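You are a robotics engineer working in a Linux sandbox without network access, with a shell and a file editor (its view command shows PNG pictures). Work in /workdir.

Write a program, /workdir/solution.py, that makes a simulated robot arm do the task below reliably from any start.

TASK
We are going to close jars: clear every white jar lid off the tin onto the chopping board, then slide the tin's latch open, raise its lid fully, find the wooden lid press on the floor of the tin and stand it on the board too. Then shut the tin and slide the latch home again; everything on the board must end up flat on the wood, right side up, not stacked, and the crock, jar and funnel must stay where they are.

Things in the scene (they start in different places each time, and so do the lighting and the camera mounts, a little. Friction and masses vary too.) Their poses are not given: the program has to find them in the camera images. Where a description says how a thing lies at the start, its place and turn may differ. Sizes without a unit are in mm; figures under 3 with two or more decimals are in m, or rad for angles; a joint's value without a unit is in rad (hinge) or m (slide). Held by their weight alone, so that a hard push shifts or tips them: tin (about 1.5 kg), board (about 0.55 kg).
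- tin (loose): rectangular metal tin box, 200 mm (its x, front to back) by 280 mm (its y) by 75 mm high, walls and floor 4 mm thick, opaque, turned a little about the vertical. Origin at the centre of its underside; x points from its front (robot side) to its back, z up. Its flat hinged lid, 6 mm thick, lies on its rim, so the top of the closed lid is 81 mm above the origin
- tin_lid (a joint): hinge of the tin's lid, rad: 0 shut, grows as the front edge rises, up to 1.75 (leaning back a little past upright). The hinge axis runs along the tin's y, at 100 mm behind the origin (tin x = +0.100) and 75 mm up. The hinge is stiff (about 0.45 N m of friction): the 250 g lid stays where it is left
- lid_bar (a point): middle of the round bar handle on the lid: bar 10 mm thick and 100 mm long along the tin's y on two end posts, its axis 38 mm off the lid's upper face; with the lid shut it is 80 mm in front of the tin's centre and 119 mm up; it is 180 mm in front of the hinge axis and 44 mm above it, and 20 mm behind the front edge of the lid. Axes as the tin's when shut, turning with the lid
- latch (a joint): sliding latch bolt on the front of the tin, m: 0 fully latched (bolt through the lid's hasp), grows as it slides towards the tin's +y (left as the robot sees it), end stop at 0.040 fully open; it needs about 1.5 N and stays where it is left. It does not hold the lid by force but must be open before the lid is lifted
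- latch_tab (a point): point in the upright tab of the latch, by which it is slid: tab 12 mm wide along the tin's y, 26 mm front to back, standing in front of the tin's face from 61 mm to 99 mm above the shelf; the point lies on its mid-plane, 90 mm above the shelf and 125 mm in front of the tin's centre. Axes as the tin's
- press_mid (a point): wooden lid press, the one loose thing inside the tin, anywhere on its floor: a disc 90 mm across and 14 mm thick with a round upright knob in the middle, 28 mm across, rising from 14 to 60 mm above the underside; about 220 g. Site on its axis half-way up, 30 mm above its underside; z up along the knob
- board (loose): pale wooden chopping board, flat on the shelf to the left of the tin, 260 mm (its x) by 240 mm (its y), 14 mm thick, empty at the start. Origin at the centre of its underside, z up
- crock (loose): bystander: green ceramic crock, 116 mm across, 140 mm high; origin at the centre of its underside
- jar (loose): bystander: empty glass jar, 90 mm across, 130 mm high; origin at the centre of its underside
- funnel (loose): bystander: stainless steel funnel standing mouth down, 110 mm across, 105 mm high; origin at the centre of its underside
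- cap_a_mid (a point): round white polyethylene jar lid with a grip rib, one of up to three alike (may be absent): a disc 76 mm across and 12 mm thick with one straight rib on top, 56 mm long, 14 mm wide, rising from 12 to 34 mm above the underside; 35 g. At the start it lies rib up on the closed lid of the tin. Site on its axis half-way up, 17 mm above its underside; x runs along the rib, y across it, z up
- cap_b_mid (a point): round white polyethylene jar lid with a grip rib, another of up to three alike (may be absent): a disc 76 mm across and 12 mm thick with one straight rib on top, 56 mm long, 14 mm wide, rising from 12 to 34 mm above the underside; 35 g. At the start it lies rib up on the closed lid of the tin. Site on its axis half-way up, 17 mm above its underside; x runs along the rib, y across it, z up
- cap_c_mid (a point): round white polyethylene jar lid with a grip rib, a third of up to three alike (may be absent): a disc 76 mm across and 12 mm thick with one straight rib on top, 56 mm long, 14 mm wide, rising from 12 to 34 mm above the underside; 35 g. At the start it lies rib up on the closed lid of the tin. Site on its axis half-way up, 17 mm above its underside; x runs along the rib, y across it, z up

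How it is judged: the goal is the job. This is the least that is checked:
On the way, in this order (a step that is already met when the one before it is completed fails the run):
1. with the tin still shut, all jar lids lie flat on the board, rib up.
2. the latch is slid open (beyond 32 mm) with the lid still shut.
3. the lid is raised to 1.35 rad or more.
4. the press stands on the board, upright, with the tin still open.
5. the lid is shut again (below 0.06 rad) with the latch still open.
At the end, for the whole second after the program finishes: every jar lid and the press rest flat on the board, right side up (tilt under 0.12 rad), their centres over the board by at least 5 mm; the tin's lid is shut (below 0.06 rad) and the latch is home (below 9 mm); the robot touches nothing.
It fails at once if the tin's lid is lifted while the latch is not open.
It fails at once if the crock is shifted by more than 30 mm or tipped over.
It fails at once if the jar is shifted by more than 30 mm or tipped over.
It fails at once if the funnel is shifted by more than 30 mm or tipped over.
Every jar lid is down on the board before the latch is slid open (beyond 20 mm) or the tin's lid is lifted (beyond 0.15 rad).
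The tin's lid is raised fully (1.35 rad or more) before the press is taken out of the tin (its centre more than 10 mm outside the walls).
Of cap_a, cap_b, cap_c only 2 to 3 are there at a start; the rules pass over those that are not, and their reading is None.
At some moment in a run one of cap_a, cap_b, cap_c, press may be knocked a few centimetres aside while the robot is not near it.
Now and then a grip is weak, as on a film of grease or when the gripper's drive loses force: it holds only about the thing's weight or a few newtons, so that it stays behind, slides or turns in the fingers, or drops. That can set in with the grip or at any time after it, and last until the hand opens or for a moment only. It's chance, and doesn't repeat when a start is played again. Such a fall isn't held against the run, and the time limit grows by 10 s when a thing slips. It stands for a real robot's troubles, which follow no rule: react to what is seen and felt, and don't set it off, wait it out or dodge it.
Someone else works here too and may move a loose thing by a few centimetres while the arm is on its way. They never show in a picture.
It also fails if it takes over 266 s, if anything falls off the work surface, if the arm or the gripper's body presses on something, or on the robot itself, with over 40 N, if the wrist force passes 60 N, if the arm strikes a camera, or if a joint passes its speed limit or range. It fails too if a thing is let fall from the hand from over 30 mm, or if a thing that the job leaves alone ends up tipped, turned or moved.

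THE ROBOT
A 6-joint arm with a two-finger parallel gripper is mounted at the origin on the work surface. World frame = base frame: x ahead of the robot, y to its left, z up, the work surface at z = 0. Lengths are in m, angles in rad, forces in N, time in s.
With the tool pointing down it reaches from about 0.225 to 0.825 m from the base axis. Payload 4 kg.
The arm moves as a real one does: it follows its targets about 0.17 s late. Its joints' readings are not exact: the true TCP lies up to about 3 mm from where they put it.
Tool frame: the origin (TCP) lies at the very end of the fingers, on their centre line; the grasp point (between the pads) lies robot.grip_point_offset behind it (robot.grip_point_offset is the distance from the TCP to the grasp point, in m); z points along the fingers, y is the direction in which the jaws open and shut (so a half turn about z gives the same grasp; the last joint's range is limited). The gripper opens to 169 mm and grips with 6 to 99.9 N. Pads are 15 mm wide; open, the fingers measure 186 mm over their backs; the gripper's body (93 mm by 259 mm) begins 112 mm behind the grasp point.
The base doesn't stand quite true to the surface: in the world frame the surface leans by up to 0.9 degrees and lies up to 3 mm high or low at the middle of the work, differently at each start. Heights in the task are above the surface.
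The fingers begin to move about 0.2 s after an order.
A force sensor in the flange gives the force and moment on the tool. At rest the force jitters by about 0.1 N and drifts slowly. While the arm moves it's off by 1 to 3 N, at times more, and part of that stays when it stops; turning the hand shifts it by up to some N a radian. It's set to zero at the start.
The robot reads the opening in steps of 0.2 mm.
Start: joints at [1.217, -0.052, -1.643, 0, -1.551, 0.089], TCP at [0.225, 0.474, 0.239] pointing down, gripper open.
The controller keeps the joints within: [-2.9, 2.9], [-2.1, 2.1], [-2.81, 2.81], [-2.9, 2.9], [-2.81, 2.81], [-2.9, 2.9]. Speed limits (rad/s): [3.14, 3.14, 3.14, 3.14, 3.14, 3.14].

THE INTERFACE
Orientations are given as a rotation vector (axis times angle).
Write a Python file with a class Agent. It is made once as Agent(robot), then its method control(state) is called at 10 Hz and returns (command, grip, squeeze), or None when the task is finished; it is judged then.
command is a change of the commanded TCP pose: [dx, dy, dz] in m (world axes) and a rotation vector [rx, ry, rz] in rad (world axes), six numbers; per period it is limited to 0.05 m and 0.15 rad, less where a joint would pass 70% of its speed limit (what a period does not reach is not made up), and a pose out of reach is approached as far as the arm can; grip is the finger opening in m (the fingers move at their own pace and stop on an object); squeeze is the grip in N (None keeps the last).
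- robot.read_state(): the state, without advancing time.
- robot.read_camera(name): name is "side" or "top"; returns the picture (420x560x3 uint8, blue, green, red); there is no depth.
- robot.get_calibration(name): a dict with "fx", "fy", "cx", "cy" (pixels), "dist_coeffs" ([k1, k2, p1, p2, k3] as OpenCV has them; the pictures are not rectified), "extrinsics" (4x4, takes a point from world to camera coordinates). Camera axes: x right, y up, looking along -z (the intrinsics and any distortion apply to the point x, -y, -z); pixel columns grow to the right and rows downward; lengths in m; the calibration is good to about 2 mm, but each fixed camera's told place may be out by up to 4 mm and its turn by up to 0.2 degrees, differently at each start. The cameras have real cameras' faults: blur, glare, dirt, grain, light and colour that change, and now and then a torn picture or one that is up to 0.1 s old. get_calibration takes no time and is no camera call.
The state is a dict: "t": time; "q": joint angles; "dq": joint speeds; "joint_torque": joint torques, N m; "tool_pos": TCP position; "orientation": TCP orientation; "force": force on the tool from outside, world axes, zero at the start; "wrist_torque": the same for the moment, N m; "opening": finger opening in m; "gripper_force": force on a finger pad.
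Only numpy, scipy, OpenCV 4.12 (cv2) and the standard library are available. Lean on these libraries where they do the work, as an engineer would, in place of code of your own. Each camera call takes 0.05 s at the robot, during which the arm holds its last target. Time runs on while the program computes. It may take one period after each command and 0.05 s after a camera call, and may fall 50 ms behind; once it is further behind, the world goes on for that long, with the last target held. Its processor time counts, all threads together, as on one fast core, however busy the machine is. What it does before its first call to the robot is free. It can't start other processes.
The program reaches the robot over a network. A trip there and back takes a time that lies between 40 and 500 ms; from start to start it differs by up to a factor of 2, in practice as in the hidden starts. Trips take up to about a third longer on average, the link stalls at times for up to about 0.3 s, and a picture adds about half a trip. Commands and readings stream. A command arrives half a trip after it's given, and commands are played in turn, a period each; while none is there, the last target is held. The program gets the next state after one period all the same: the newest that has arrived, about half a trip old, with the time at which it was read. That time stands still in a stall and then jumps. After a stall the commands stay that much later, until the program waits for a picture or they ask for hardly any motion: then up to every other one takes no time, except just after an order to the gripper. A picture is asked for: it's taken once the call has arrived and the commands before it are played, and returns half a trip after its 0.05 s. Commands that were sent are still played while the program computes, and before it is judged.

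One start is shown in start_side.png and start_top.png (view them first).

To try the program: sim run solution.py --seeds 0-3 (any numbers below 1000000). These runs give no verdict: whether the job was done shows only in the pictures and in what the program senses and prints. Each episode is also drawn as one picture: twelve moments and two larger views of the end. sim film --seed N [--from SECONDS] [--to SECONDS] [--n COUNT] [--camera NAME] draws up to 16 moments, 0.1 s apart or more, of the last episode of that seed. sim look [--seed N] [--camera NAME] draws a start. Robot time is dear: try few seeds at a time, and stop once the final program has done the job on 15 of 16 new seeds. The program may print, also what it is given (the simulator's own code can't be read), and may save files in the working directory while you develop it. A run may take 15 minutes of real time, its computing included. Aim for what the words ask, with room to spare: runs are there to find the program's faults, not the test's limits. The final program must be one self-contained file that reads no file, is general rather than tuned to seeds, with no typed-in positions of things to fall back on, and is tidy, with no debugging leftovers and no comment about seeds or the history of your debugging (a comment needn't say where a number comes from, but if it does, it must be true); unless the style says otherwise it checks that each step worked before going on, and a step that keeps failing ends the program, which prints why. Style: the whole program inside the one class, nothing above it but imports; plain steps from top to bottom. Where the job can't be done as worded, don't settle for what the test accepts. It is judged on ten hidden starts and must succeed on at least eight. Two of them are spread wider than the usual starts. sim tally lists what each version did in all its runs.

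View /workdir/start_side.png

View /workdir/start_top.png

```bash
cd /workdir; ls -la; sim --help; sim run --help; sim look --help; sim film --help; nproc; python3 -V
```

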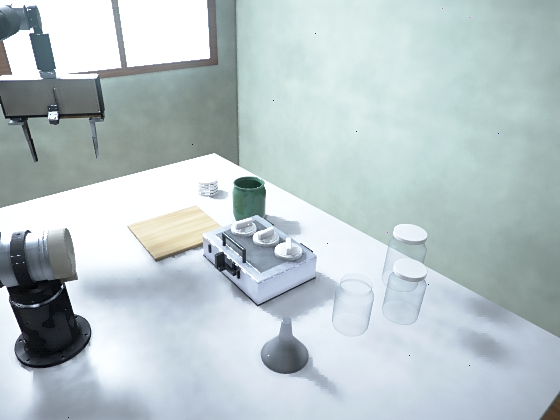

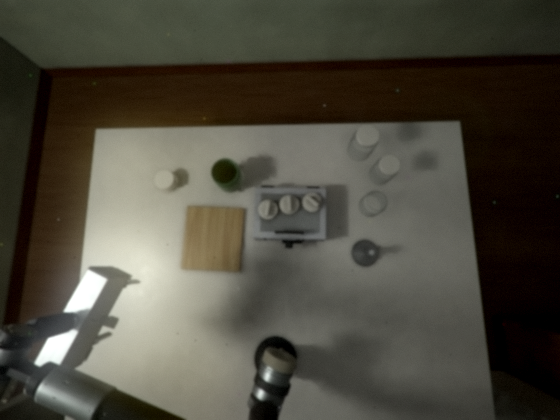

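```text
total 532
drwxr-xr-x  3 agent agent   4096 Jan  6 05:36 .
drwxr-xr-x 23 root  root    4096 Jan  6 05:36 ..
drwxr-xr-x  2 agent agent   4096 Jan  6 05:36 pics
-rw-r--r--  1 agent agent 242794 Jan  1  1970 start_side.png
-rw-r--r--  1 agent agent 282756 Jan  1  1970 start_top.png
usage: sim [-h] {run,look,film,tally} ...

positional arguments:
  {run,look,film,tally}

options:
  -h, --help            show this help message and exit
usage: sim run [-h] [--seeds SEEDS] [--film] program

positional arguments:
  program

options:
  -h, --help     show this help message and exit
  --seeds SEEDS
  --film
usage: sim look [-h] [--seed SEED] [--camera CAMERA]

options:
  -h, --help       show this help message and exit
  --seed SEED
  --camera CAMERA
usage: sim film [-h] [--seed SEED] [--from START] [--to STOP] [--n N]
                [--camera CAMERA]

options:
  -h, --help       show this help message and exit
  --seed SEED
  --from START
  --to STOP
  --n N
  --camera CAMERA
4
Python 3.13.15
```

```bash
cd /workdir; ls pics; sim look --seed 1; sim look --seed 2 --camera top; ls pics; sim tally; python3 -c "import cv2,scipy,numpy;print(cv2.__version__,scipy.__version__,numpy.__version__)"; pip list 2>/dev/null
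```

```bash
cd /workdir; python3 -c "
import cv2
a=cv2.imread('start_side.png');b=cv2.imread('start_top.png')
a=cv2.resize(a[170:330,120:340],None,fx=5,fy=5,interpolation=cv2.INTER_CUBIC)
b=cv2.resize(b[140:300,170:390],None,fx=5,fy=5,interpolation=cv2.INTER_CUBIC)
cv2.imwrite('/tmp/a.png',cv2.vconcat([a,b]))"
```

View /tmp/a.png

```text
picture: /workdir/pics/look_1.png
picture: /workdir/pics/look_2.png
look_1.png
look_2.png
no runs yet
4.12.0 1.16.1 2.3.5
```

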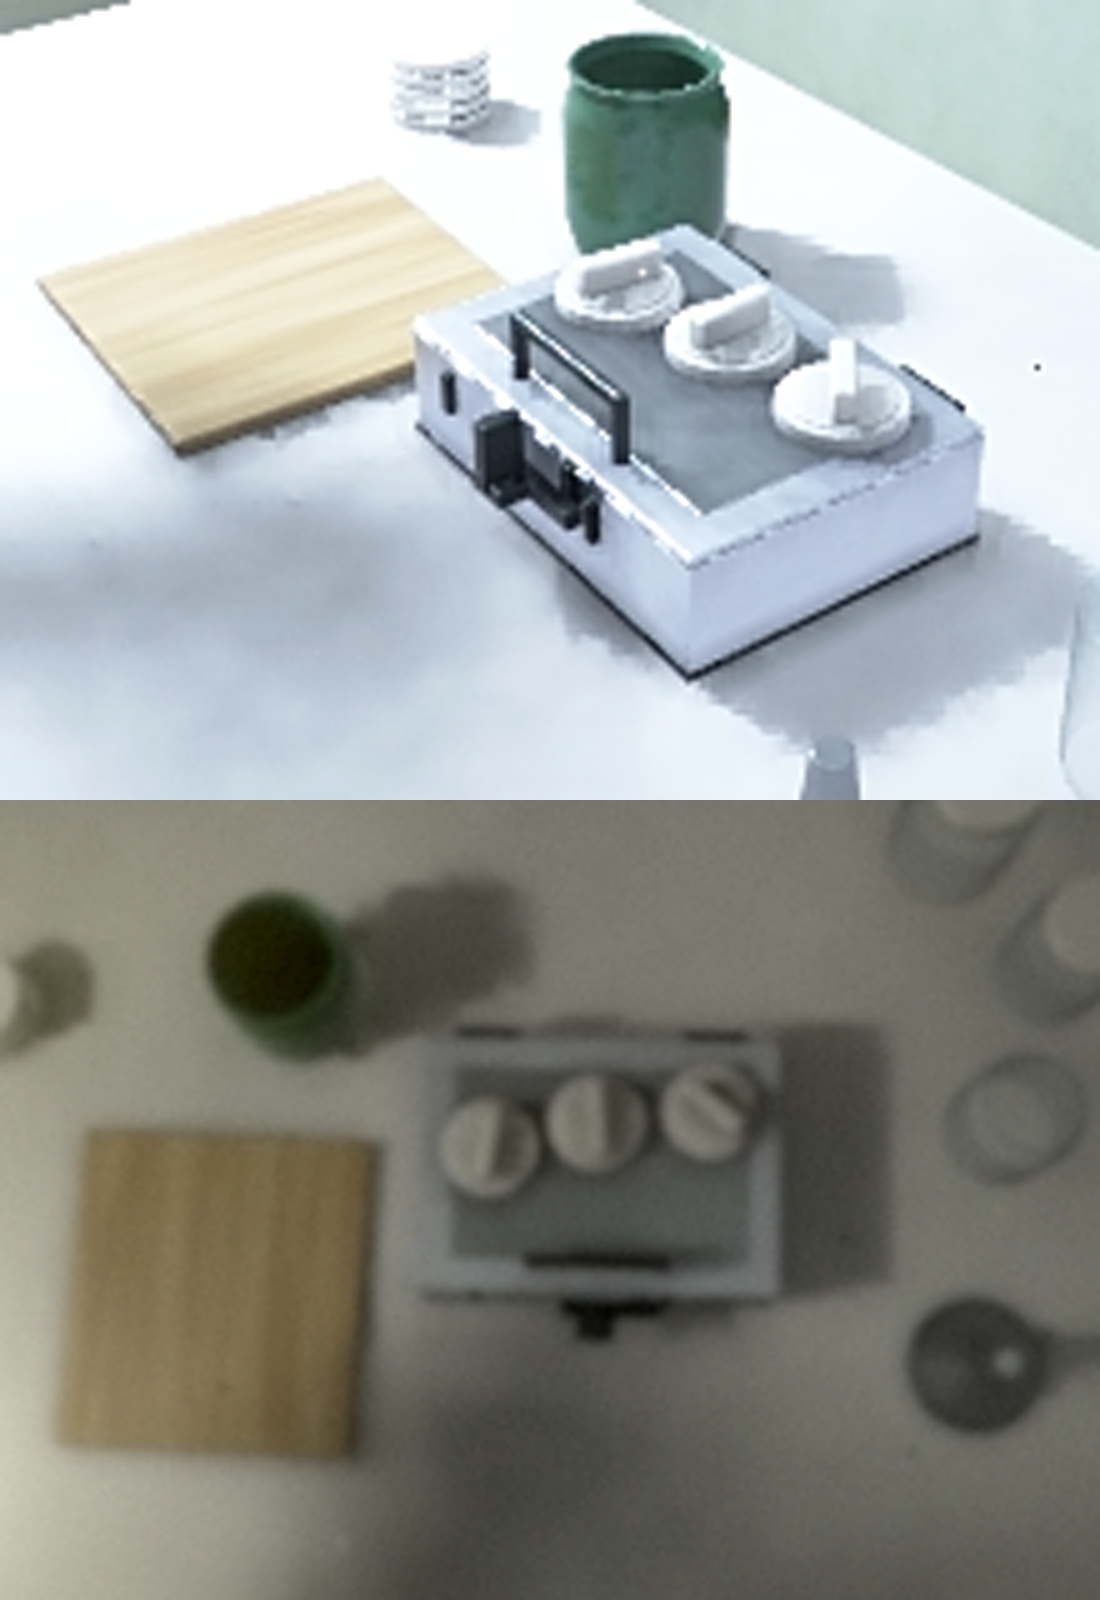

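```bash
cd /workdir; for i in $(seq 0 11); do sim look --seed $i >/dev/null; done; python3 -c "
import cv2
print(cv2.imread('pics/look_1.png').shape)"
```

View /workdir/pics/look_1.png

```text
(420, 560, 3)
```

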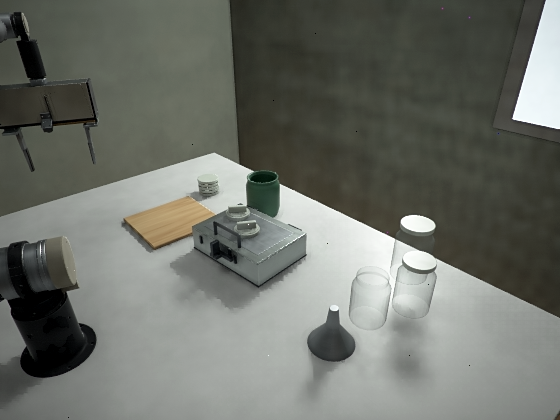

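```bash
cd /workdir; mkdir -p looks; for i in $(seq 0 23); do for c in side top; do sim look --seed $i --camera $c >/dev/null; cp pics/look_$i.png looks/${c}_$i.png; done; done; python3 -c "
import cv2,numpy as np
for c,(y0,y1,x0,x1) in dict(side=(160,340,110,370),top=(130,310,150,410)).items():
  for k in range(2):
    ims=[cv2.resize(cv2.imread(f'looks/{c}_{i}.png')[y0:y1,x0:x1],None,fx=2,fy=2,interpolation=cv2.INTER_CUBIC) for i in range(12*k,12*k+12)]
    cv2.imwrite(f'/tmp/m_{c}{k}.png',cv2.vconcat([cv2.hconcat(ims[i:i+3]) for i in range(0,12,3)]))
"; sim tally
```

View /tmp/m_side0.png

View /tmp/m_top0.png

View /tmp/m_top1.png

```text
no runs yet
cp: cannot stat 'pics/look_0.png': No such file or directory
cp: cannot stat 'pics/look_0.png': No such file or directory
[ WARN:0@0.008] global loadsave.cpp:275 findDecoder imread_('looks/side_0.png'): can't open/read file: check file path/integrity
Traceback (most recent call last):
  File "<string>", line 5, in <module>
    ims=[cv2.resize(cv2.imread(f'looks/{c}_{i}.png')[y0:y1,x0:x1],None,fx=2,fy=2,interpolation=cv2.INTER_CUBIC) for i in range(12*k,12*k+12)]
                    ~~~~~~~~~~~~~~~~~~~~~~~~~~~~~~~~^^^^^^^^^^^^^
TypeError: 'NoneType' object is not subscriptable
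```

```text
The path /tmp/m_side0.png does not exist. Please provide a valid path.
```

```text
The path /tmp/m_top0.png does not exist. Please provide a valid path.
```

```text
The path /tmp/m_top1.png does not exist. Please provide a valid path.
```

```bash
cd /workdir; sim look --seed 0; ls pics;  sim look --seed 24 --camera side; cp pics/look_24.png looks/side_24.png; sim look --seed 24 --camera top; cp pics/look_24.png looks/top_24.png; python3 -c "
import cv2,numpy as np
for c,(y0,y1,x0,x1) in dict(side=(160,340,110,370),top=(130,310,150,410)).items():
  for k in range(2):
    ims=[cv2.resize(cv2.imread(f'looks/{c}_{i}.png')[y0:y1,x0:x1],None,fx=2,fy=2,interpolation=cv2.INTER_CUBIC) for i in range(12*k+1,12*k+13)]
    cv2.imwrite(f'/tmp/m_{c}{k}.png',cv2.vconcat([cv2.hconcat(ims[i:i+3]) for i in range(0,12,3)]))
"
```

View /tmp/m_side0.png

View /tmp/m_top0.png

View /tmp/m_top1.png

```text
picture: /workdir/pics/look_63.png
look_1.png
look_10.png
look_11.png
look_12.png
look_13.png
look_14.png
look_15.png
look_16.png
look_17.png
look_18.png
look_19.png
look_2.png
look_20.png
look_21.png
look_22.png
look_23.png
look_24.png
look_25.png
look_26.png
look_27.png
look_28.png
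look_29.png
look_3.png
look_30.png
look_31.png
look_32.png
look_33.png
look_34.png
look_35.png
look_36.png
look_37.png
look_38.png
look_39.png
look_4.png
look_40.png
look_41.png
look_42.png
look_43.png
look_44.png
look_45.png
look_46.png
look_47.png
look_48.png
look_49.png
look_5.png
look_50.png
look_51.png
look_52.png
look_53.png
look_54.png
look_55.png
look_56.png
look_57.png
look_58.png
look_59.png
look_6.png
look_60.png
look_61.png
look_62.png
look_63.png
look_7.png
look_8.png
look_9.png
picture: /workdir/pics/look_64.png
picture: /workdir/pics/look_65.png
```

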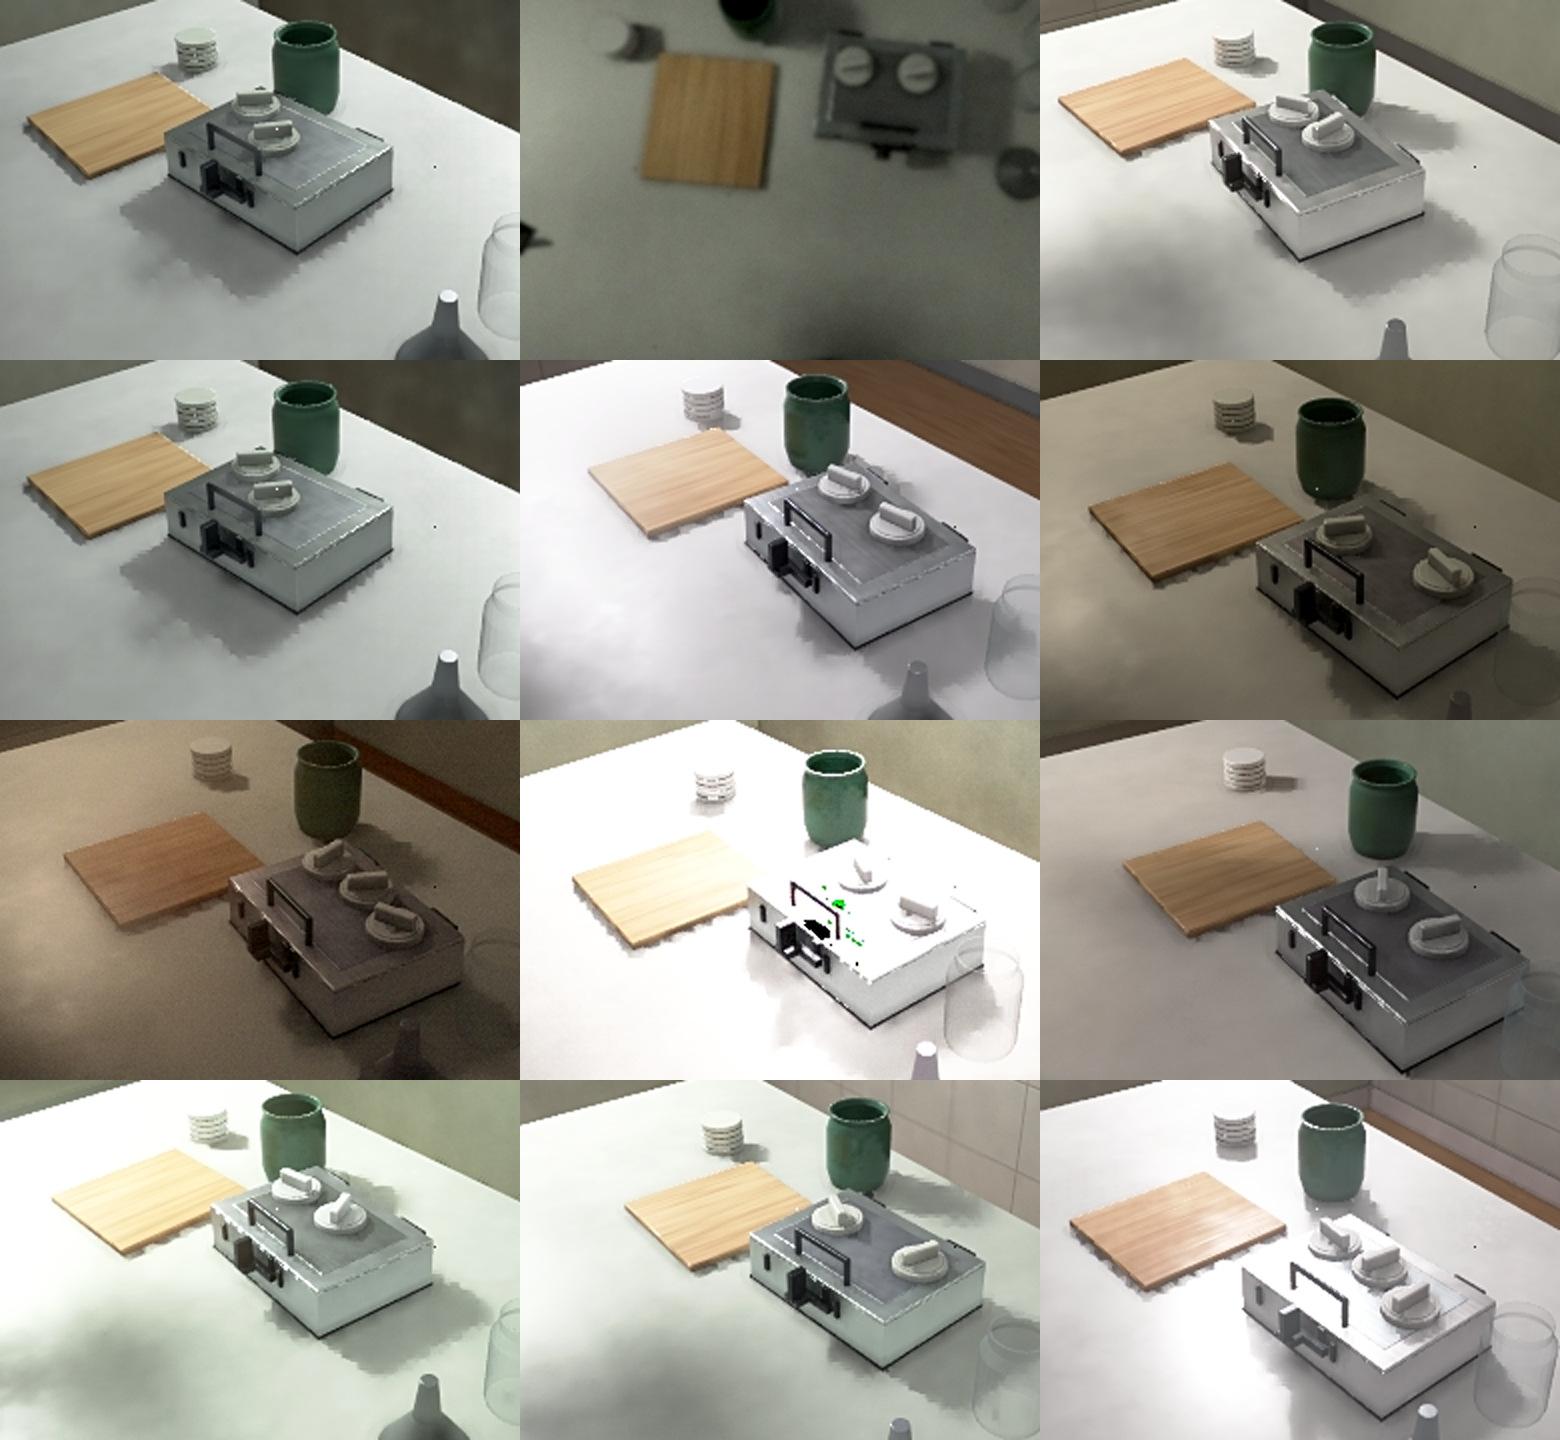

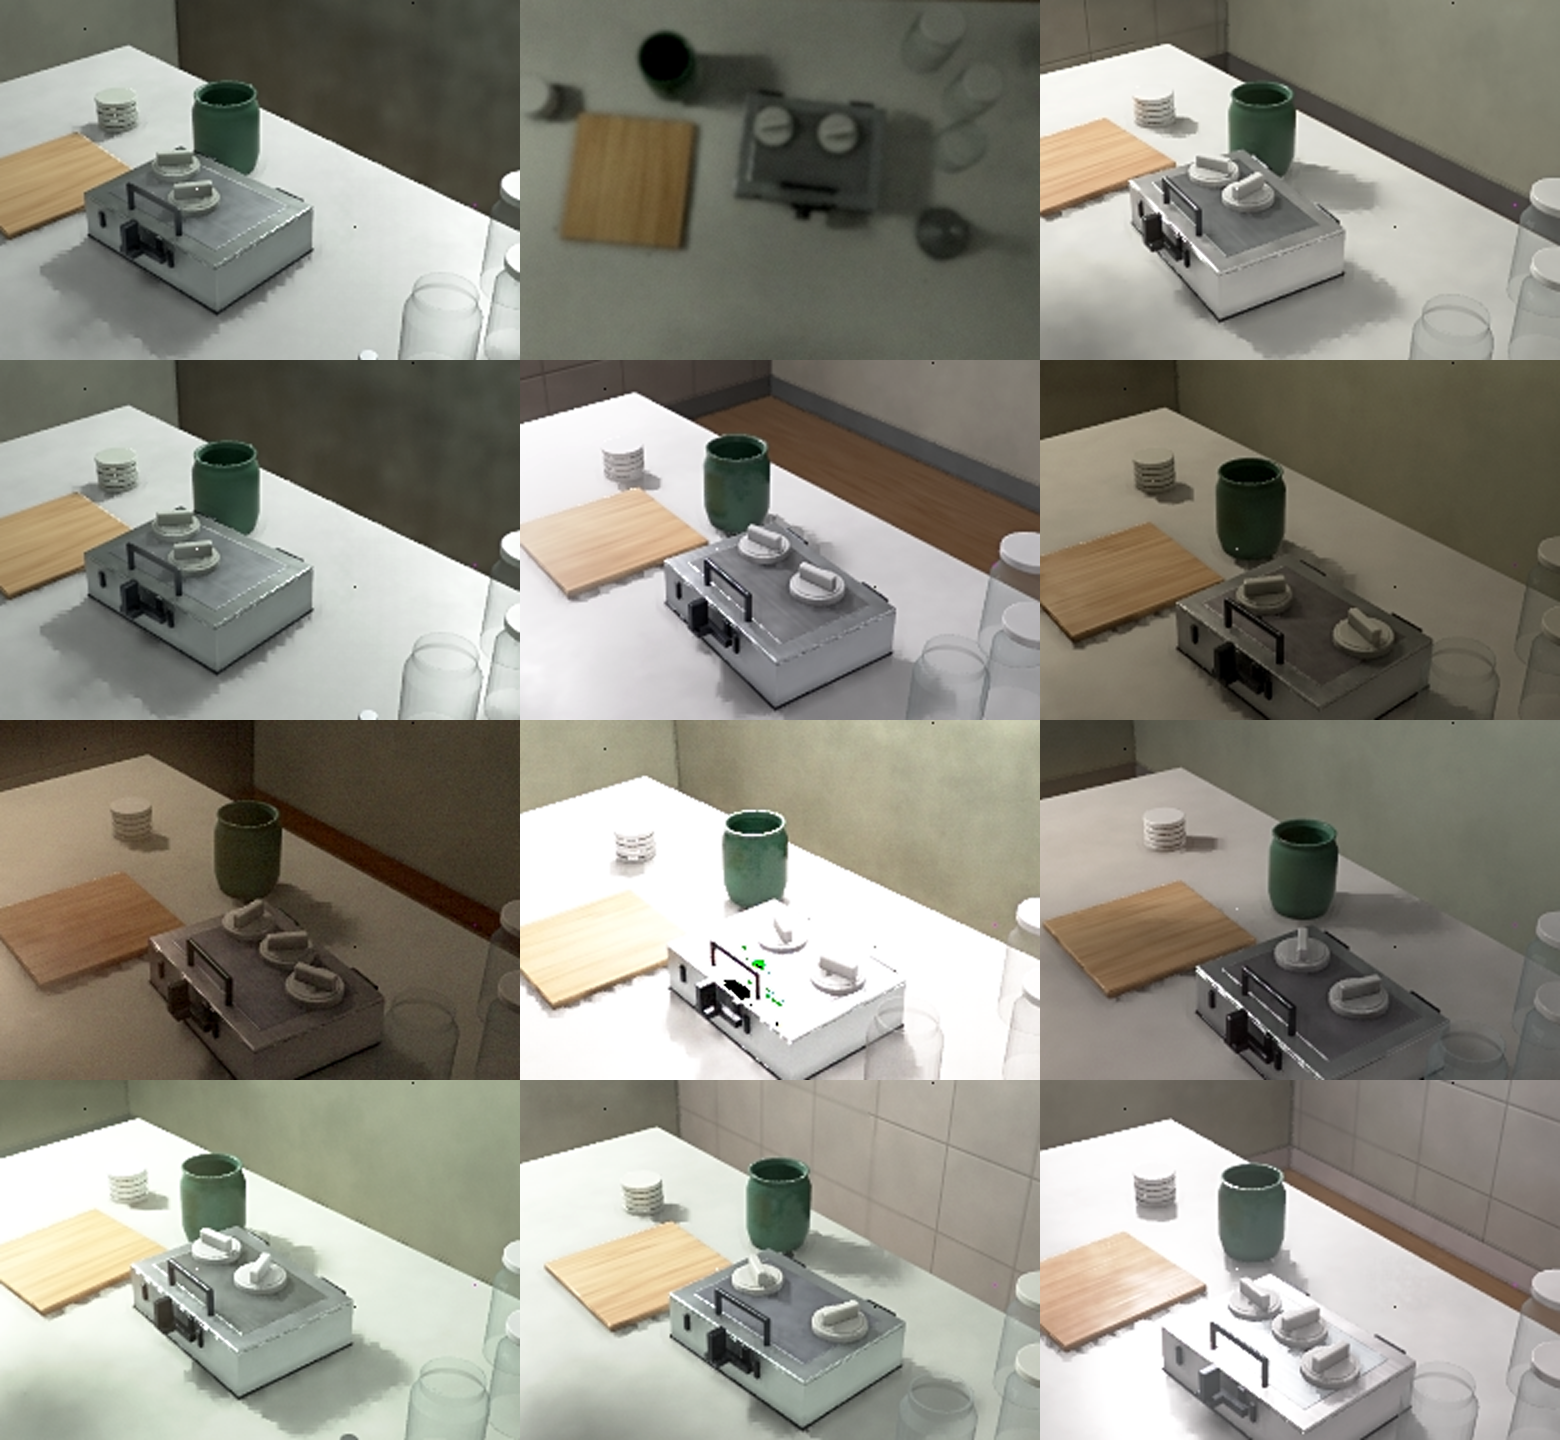

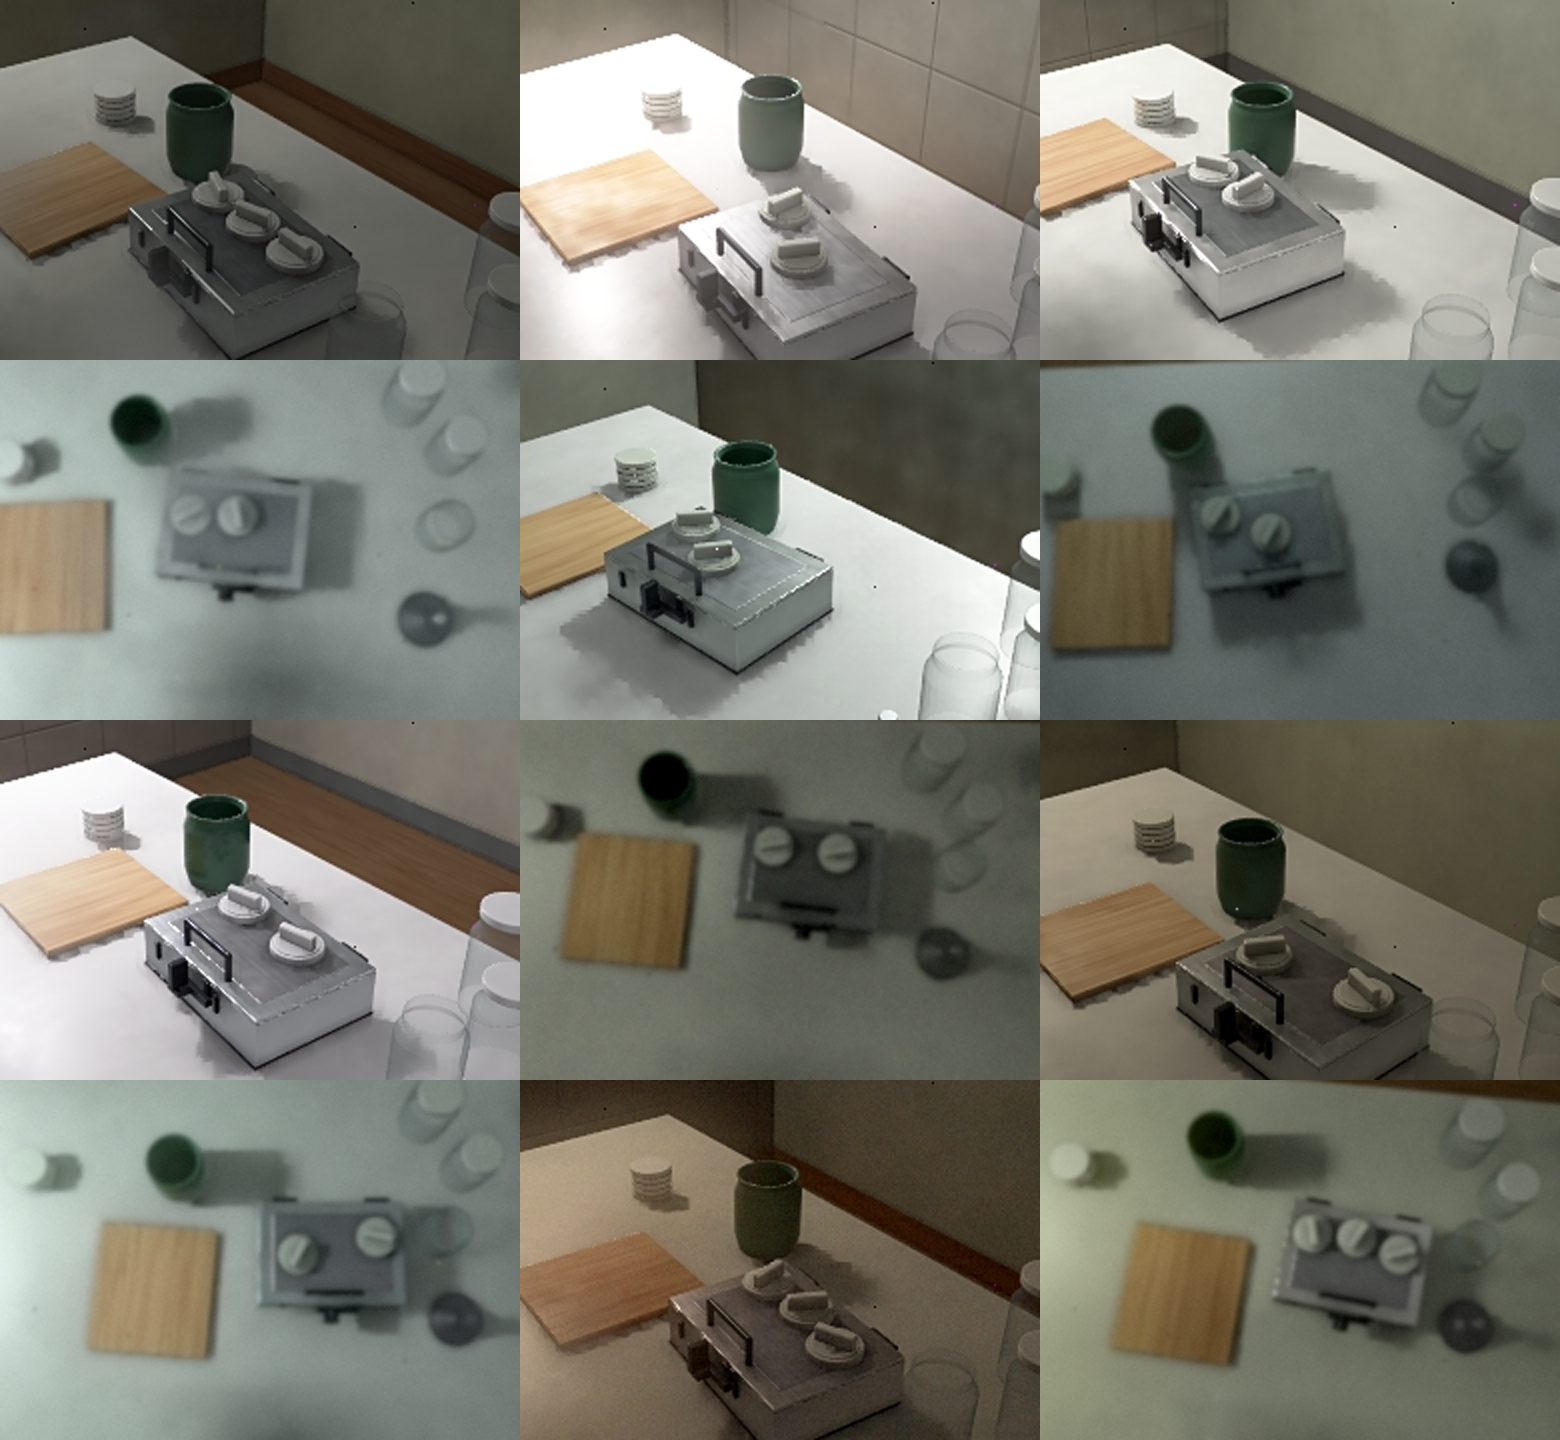

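```bash
cd /workdir; rm looks/*; for i in $(seq 0 23); do cp pics/look_$((15+2*i)).png looks/side_$i.png; cp pics/look_$((16+2*i)).png looks/top_$i.png; done; python3 -c "
import cv2,numpy as np
for c,(y0,y1,x0,x1) in dict(side=(160,340,110,370),top=(130,310,150,410)).items():
  for k in range(2):
    ims=[cv2.resize(cv2.imread(f'looks/{c}_{i}.png')[y0:y1,x0:x1],None,fx=2,fy=2,interpolation=cv2.INTER_CUBIC) for i in range(12*k,12*k+12)]
    cv2.imwrite(f'/tmp/m_{c}{k}.png',cv2.vconcat([cv2.hconcat(ims[i:i+3]) for i in range(0,12,3)]))
"
mkdir -p data
cat > probe.py <<'E'
import numpy as np, time, pickle, os
class Agent:
    def __init__(s, robot):
        s.r=robot
    def control(s, st):
        r=s.r
        d=dict(cal={c:r.get_calibration(c) for c in('side','top')},st=st,im={'side':[],'top':[]})
        ts=[]
        for k in range(3):
            for c in ('side','top'):
                d['im'][c].append(r.read_camera(c)); ts.append(r.read_state()['t'])
        n=len(os.listdir('/workdir/data'))
        print(n,ts,r.grip_point_offset,[a for a in dir(r) if not a.startswith('_')]); 
        if n==0: print(st,d['cal'])
        pickle.dump(d,open(f'/workdir/data/{n}_{os.getpid()}_{time.time_ns()}.pkl','wb'))
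        return None
E
time sim run probe.py --seeds 0-0; ls data pics | tail -8
```

View /tmp/m_top0.png

View /tmp/m_top1.png

```text
seed 0: ran (2.58 s)
  peaks (forces smoothed over 0.04 s; joint_speed as a share of its limit): {'wrist_N': 0.03, 'joint_speed': 0.0}
  printed:
    0 [0.1583, 0.375, 0.6, 0.8083, 1.0167, 1.2333] 0.0115 ['IKError', 'get_calibration', 'grip_point_offset', 'read_camera', 'read_state']
    {'t': 0.0, 'q': array([ 1.21770987, -0.05252834, -1.64533307,  0.00351993, -1.54921233,
            0.08867591]), 'dq': array([ 9.83320960e-04, -5.06588255e-04, -1.70405744e-03, -6.72485188e-04,
           -4.70141456e-04, -5.78182288e-05]), 'joint_torque': array([  0.23151081, -24.94770501,  22.18125498,  -1.32905828,
            -0.02762176,   0.09142037]), 'tool_pos': array([0.22312899, 0.47485073, 0.23717597]), 'orientation': array([-2.65208472, -1.67931637,  0.00388565]), 'force': array([0., 0., 0.]), 'wrist_torque': array([-3.55651279e-05, -5.00412712e-04,  3.02704854e-04]), 'gripper_force': 0.0, 'opening': 0.169164} {'side': {'fx': 412.7375, 'fy': 412.7375, 'cx': 267.425, 'cy': 230.41249999999997, 'dist_coeffs': array([-0.0166,  0.    ,  0.    ,  0.    ,  0.    ]), 'extrinsics': array([[ 0.77776358, -0.62854672,  0.00358155, -0.49886499],
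           [ 0.3180189 ,  0.39841868,  0.86030607, -0.24613451],
           [-0.54216952, -0.66797573,  0.50976528, -0.93721731],
           [ 0.        ,  0.        ,  0.        ,  1.        ]])}, 'top': {'fx': 303.61333333333334, 'fy': 303.61333333333334, 'cx': 281.74, 'cy': 205.93, 'dist_coeffs': array([0., 0., 0., 0., 0.]), 'extrinsics': array([[-0.00586971, -0.99996201, -0.00644329, -0.05862212],
           [ 0.9816936 , -0.00698893,  0.19033872, -0.59489379],
           [-0.19037653, -0.00520811,  0.98169733, -1.12608683],
           [ 0.        ,  0.        ,  0.        ,  1.        ]])}}
1 run
look_61.png
look_62.png
look_63.png
look_64.png
look_65.png
look_7.png
look_8.png
look_9.png

real	0m3.452s
user	0m0.027s
sys	0m0.004s
```

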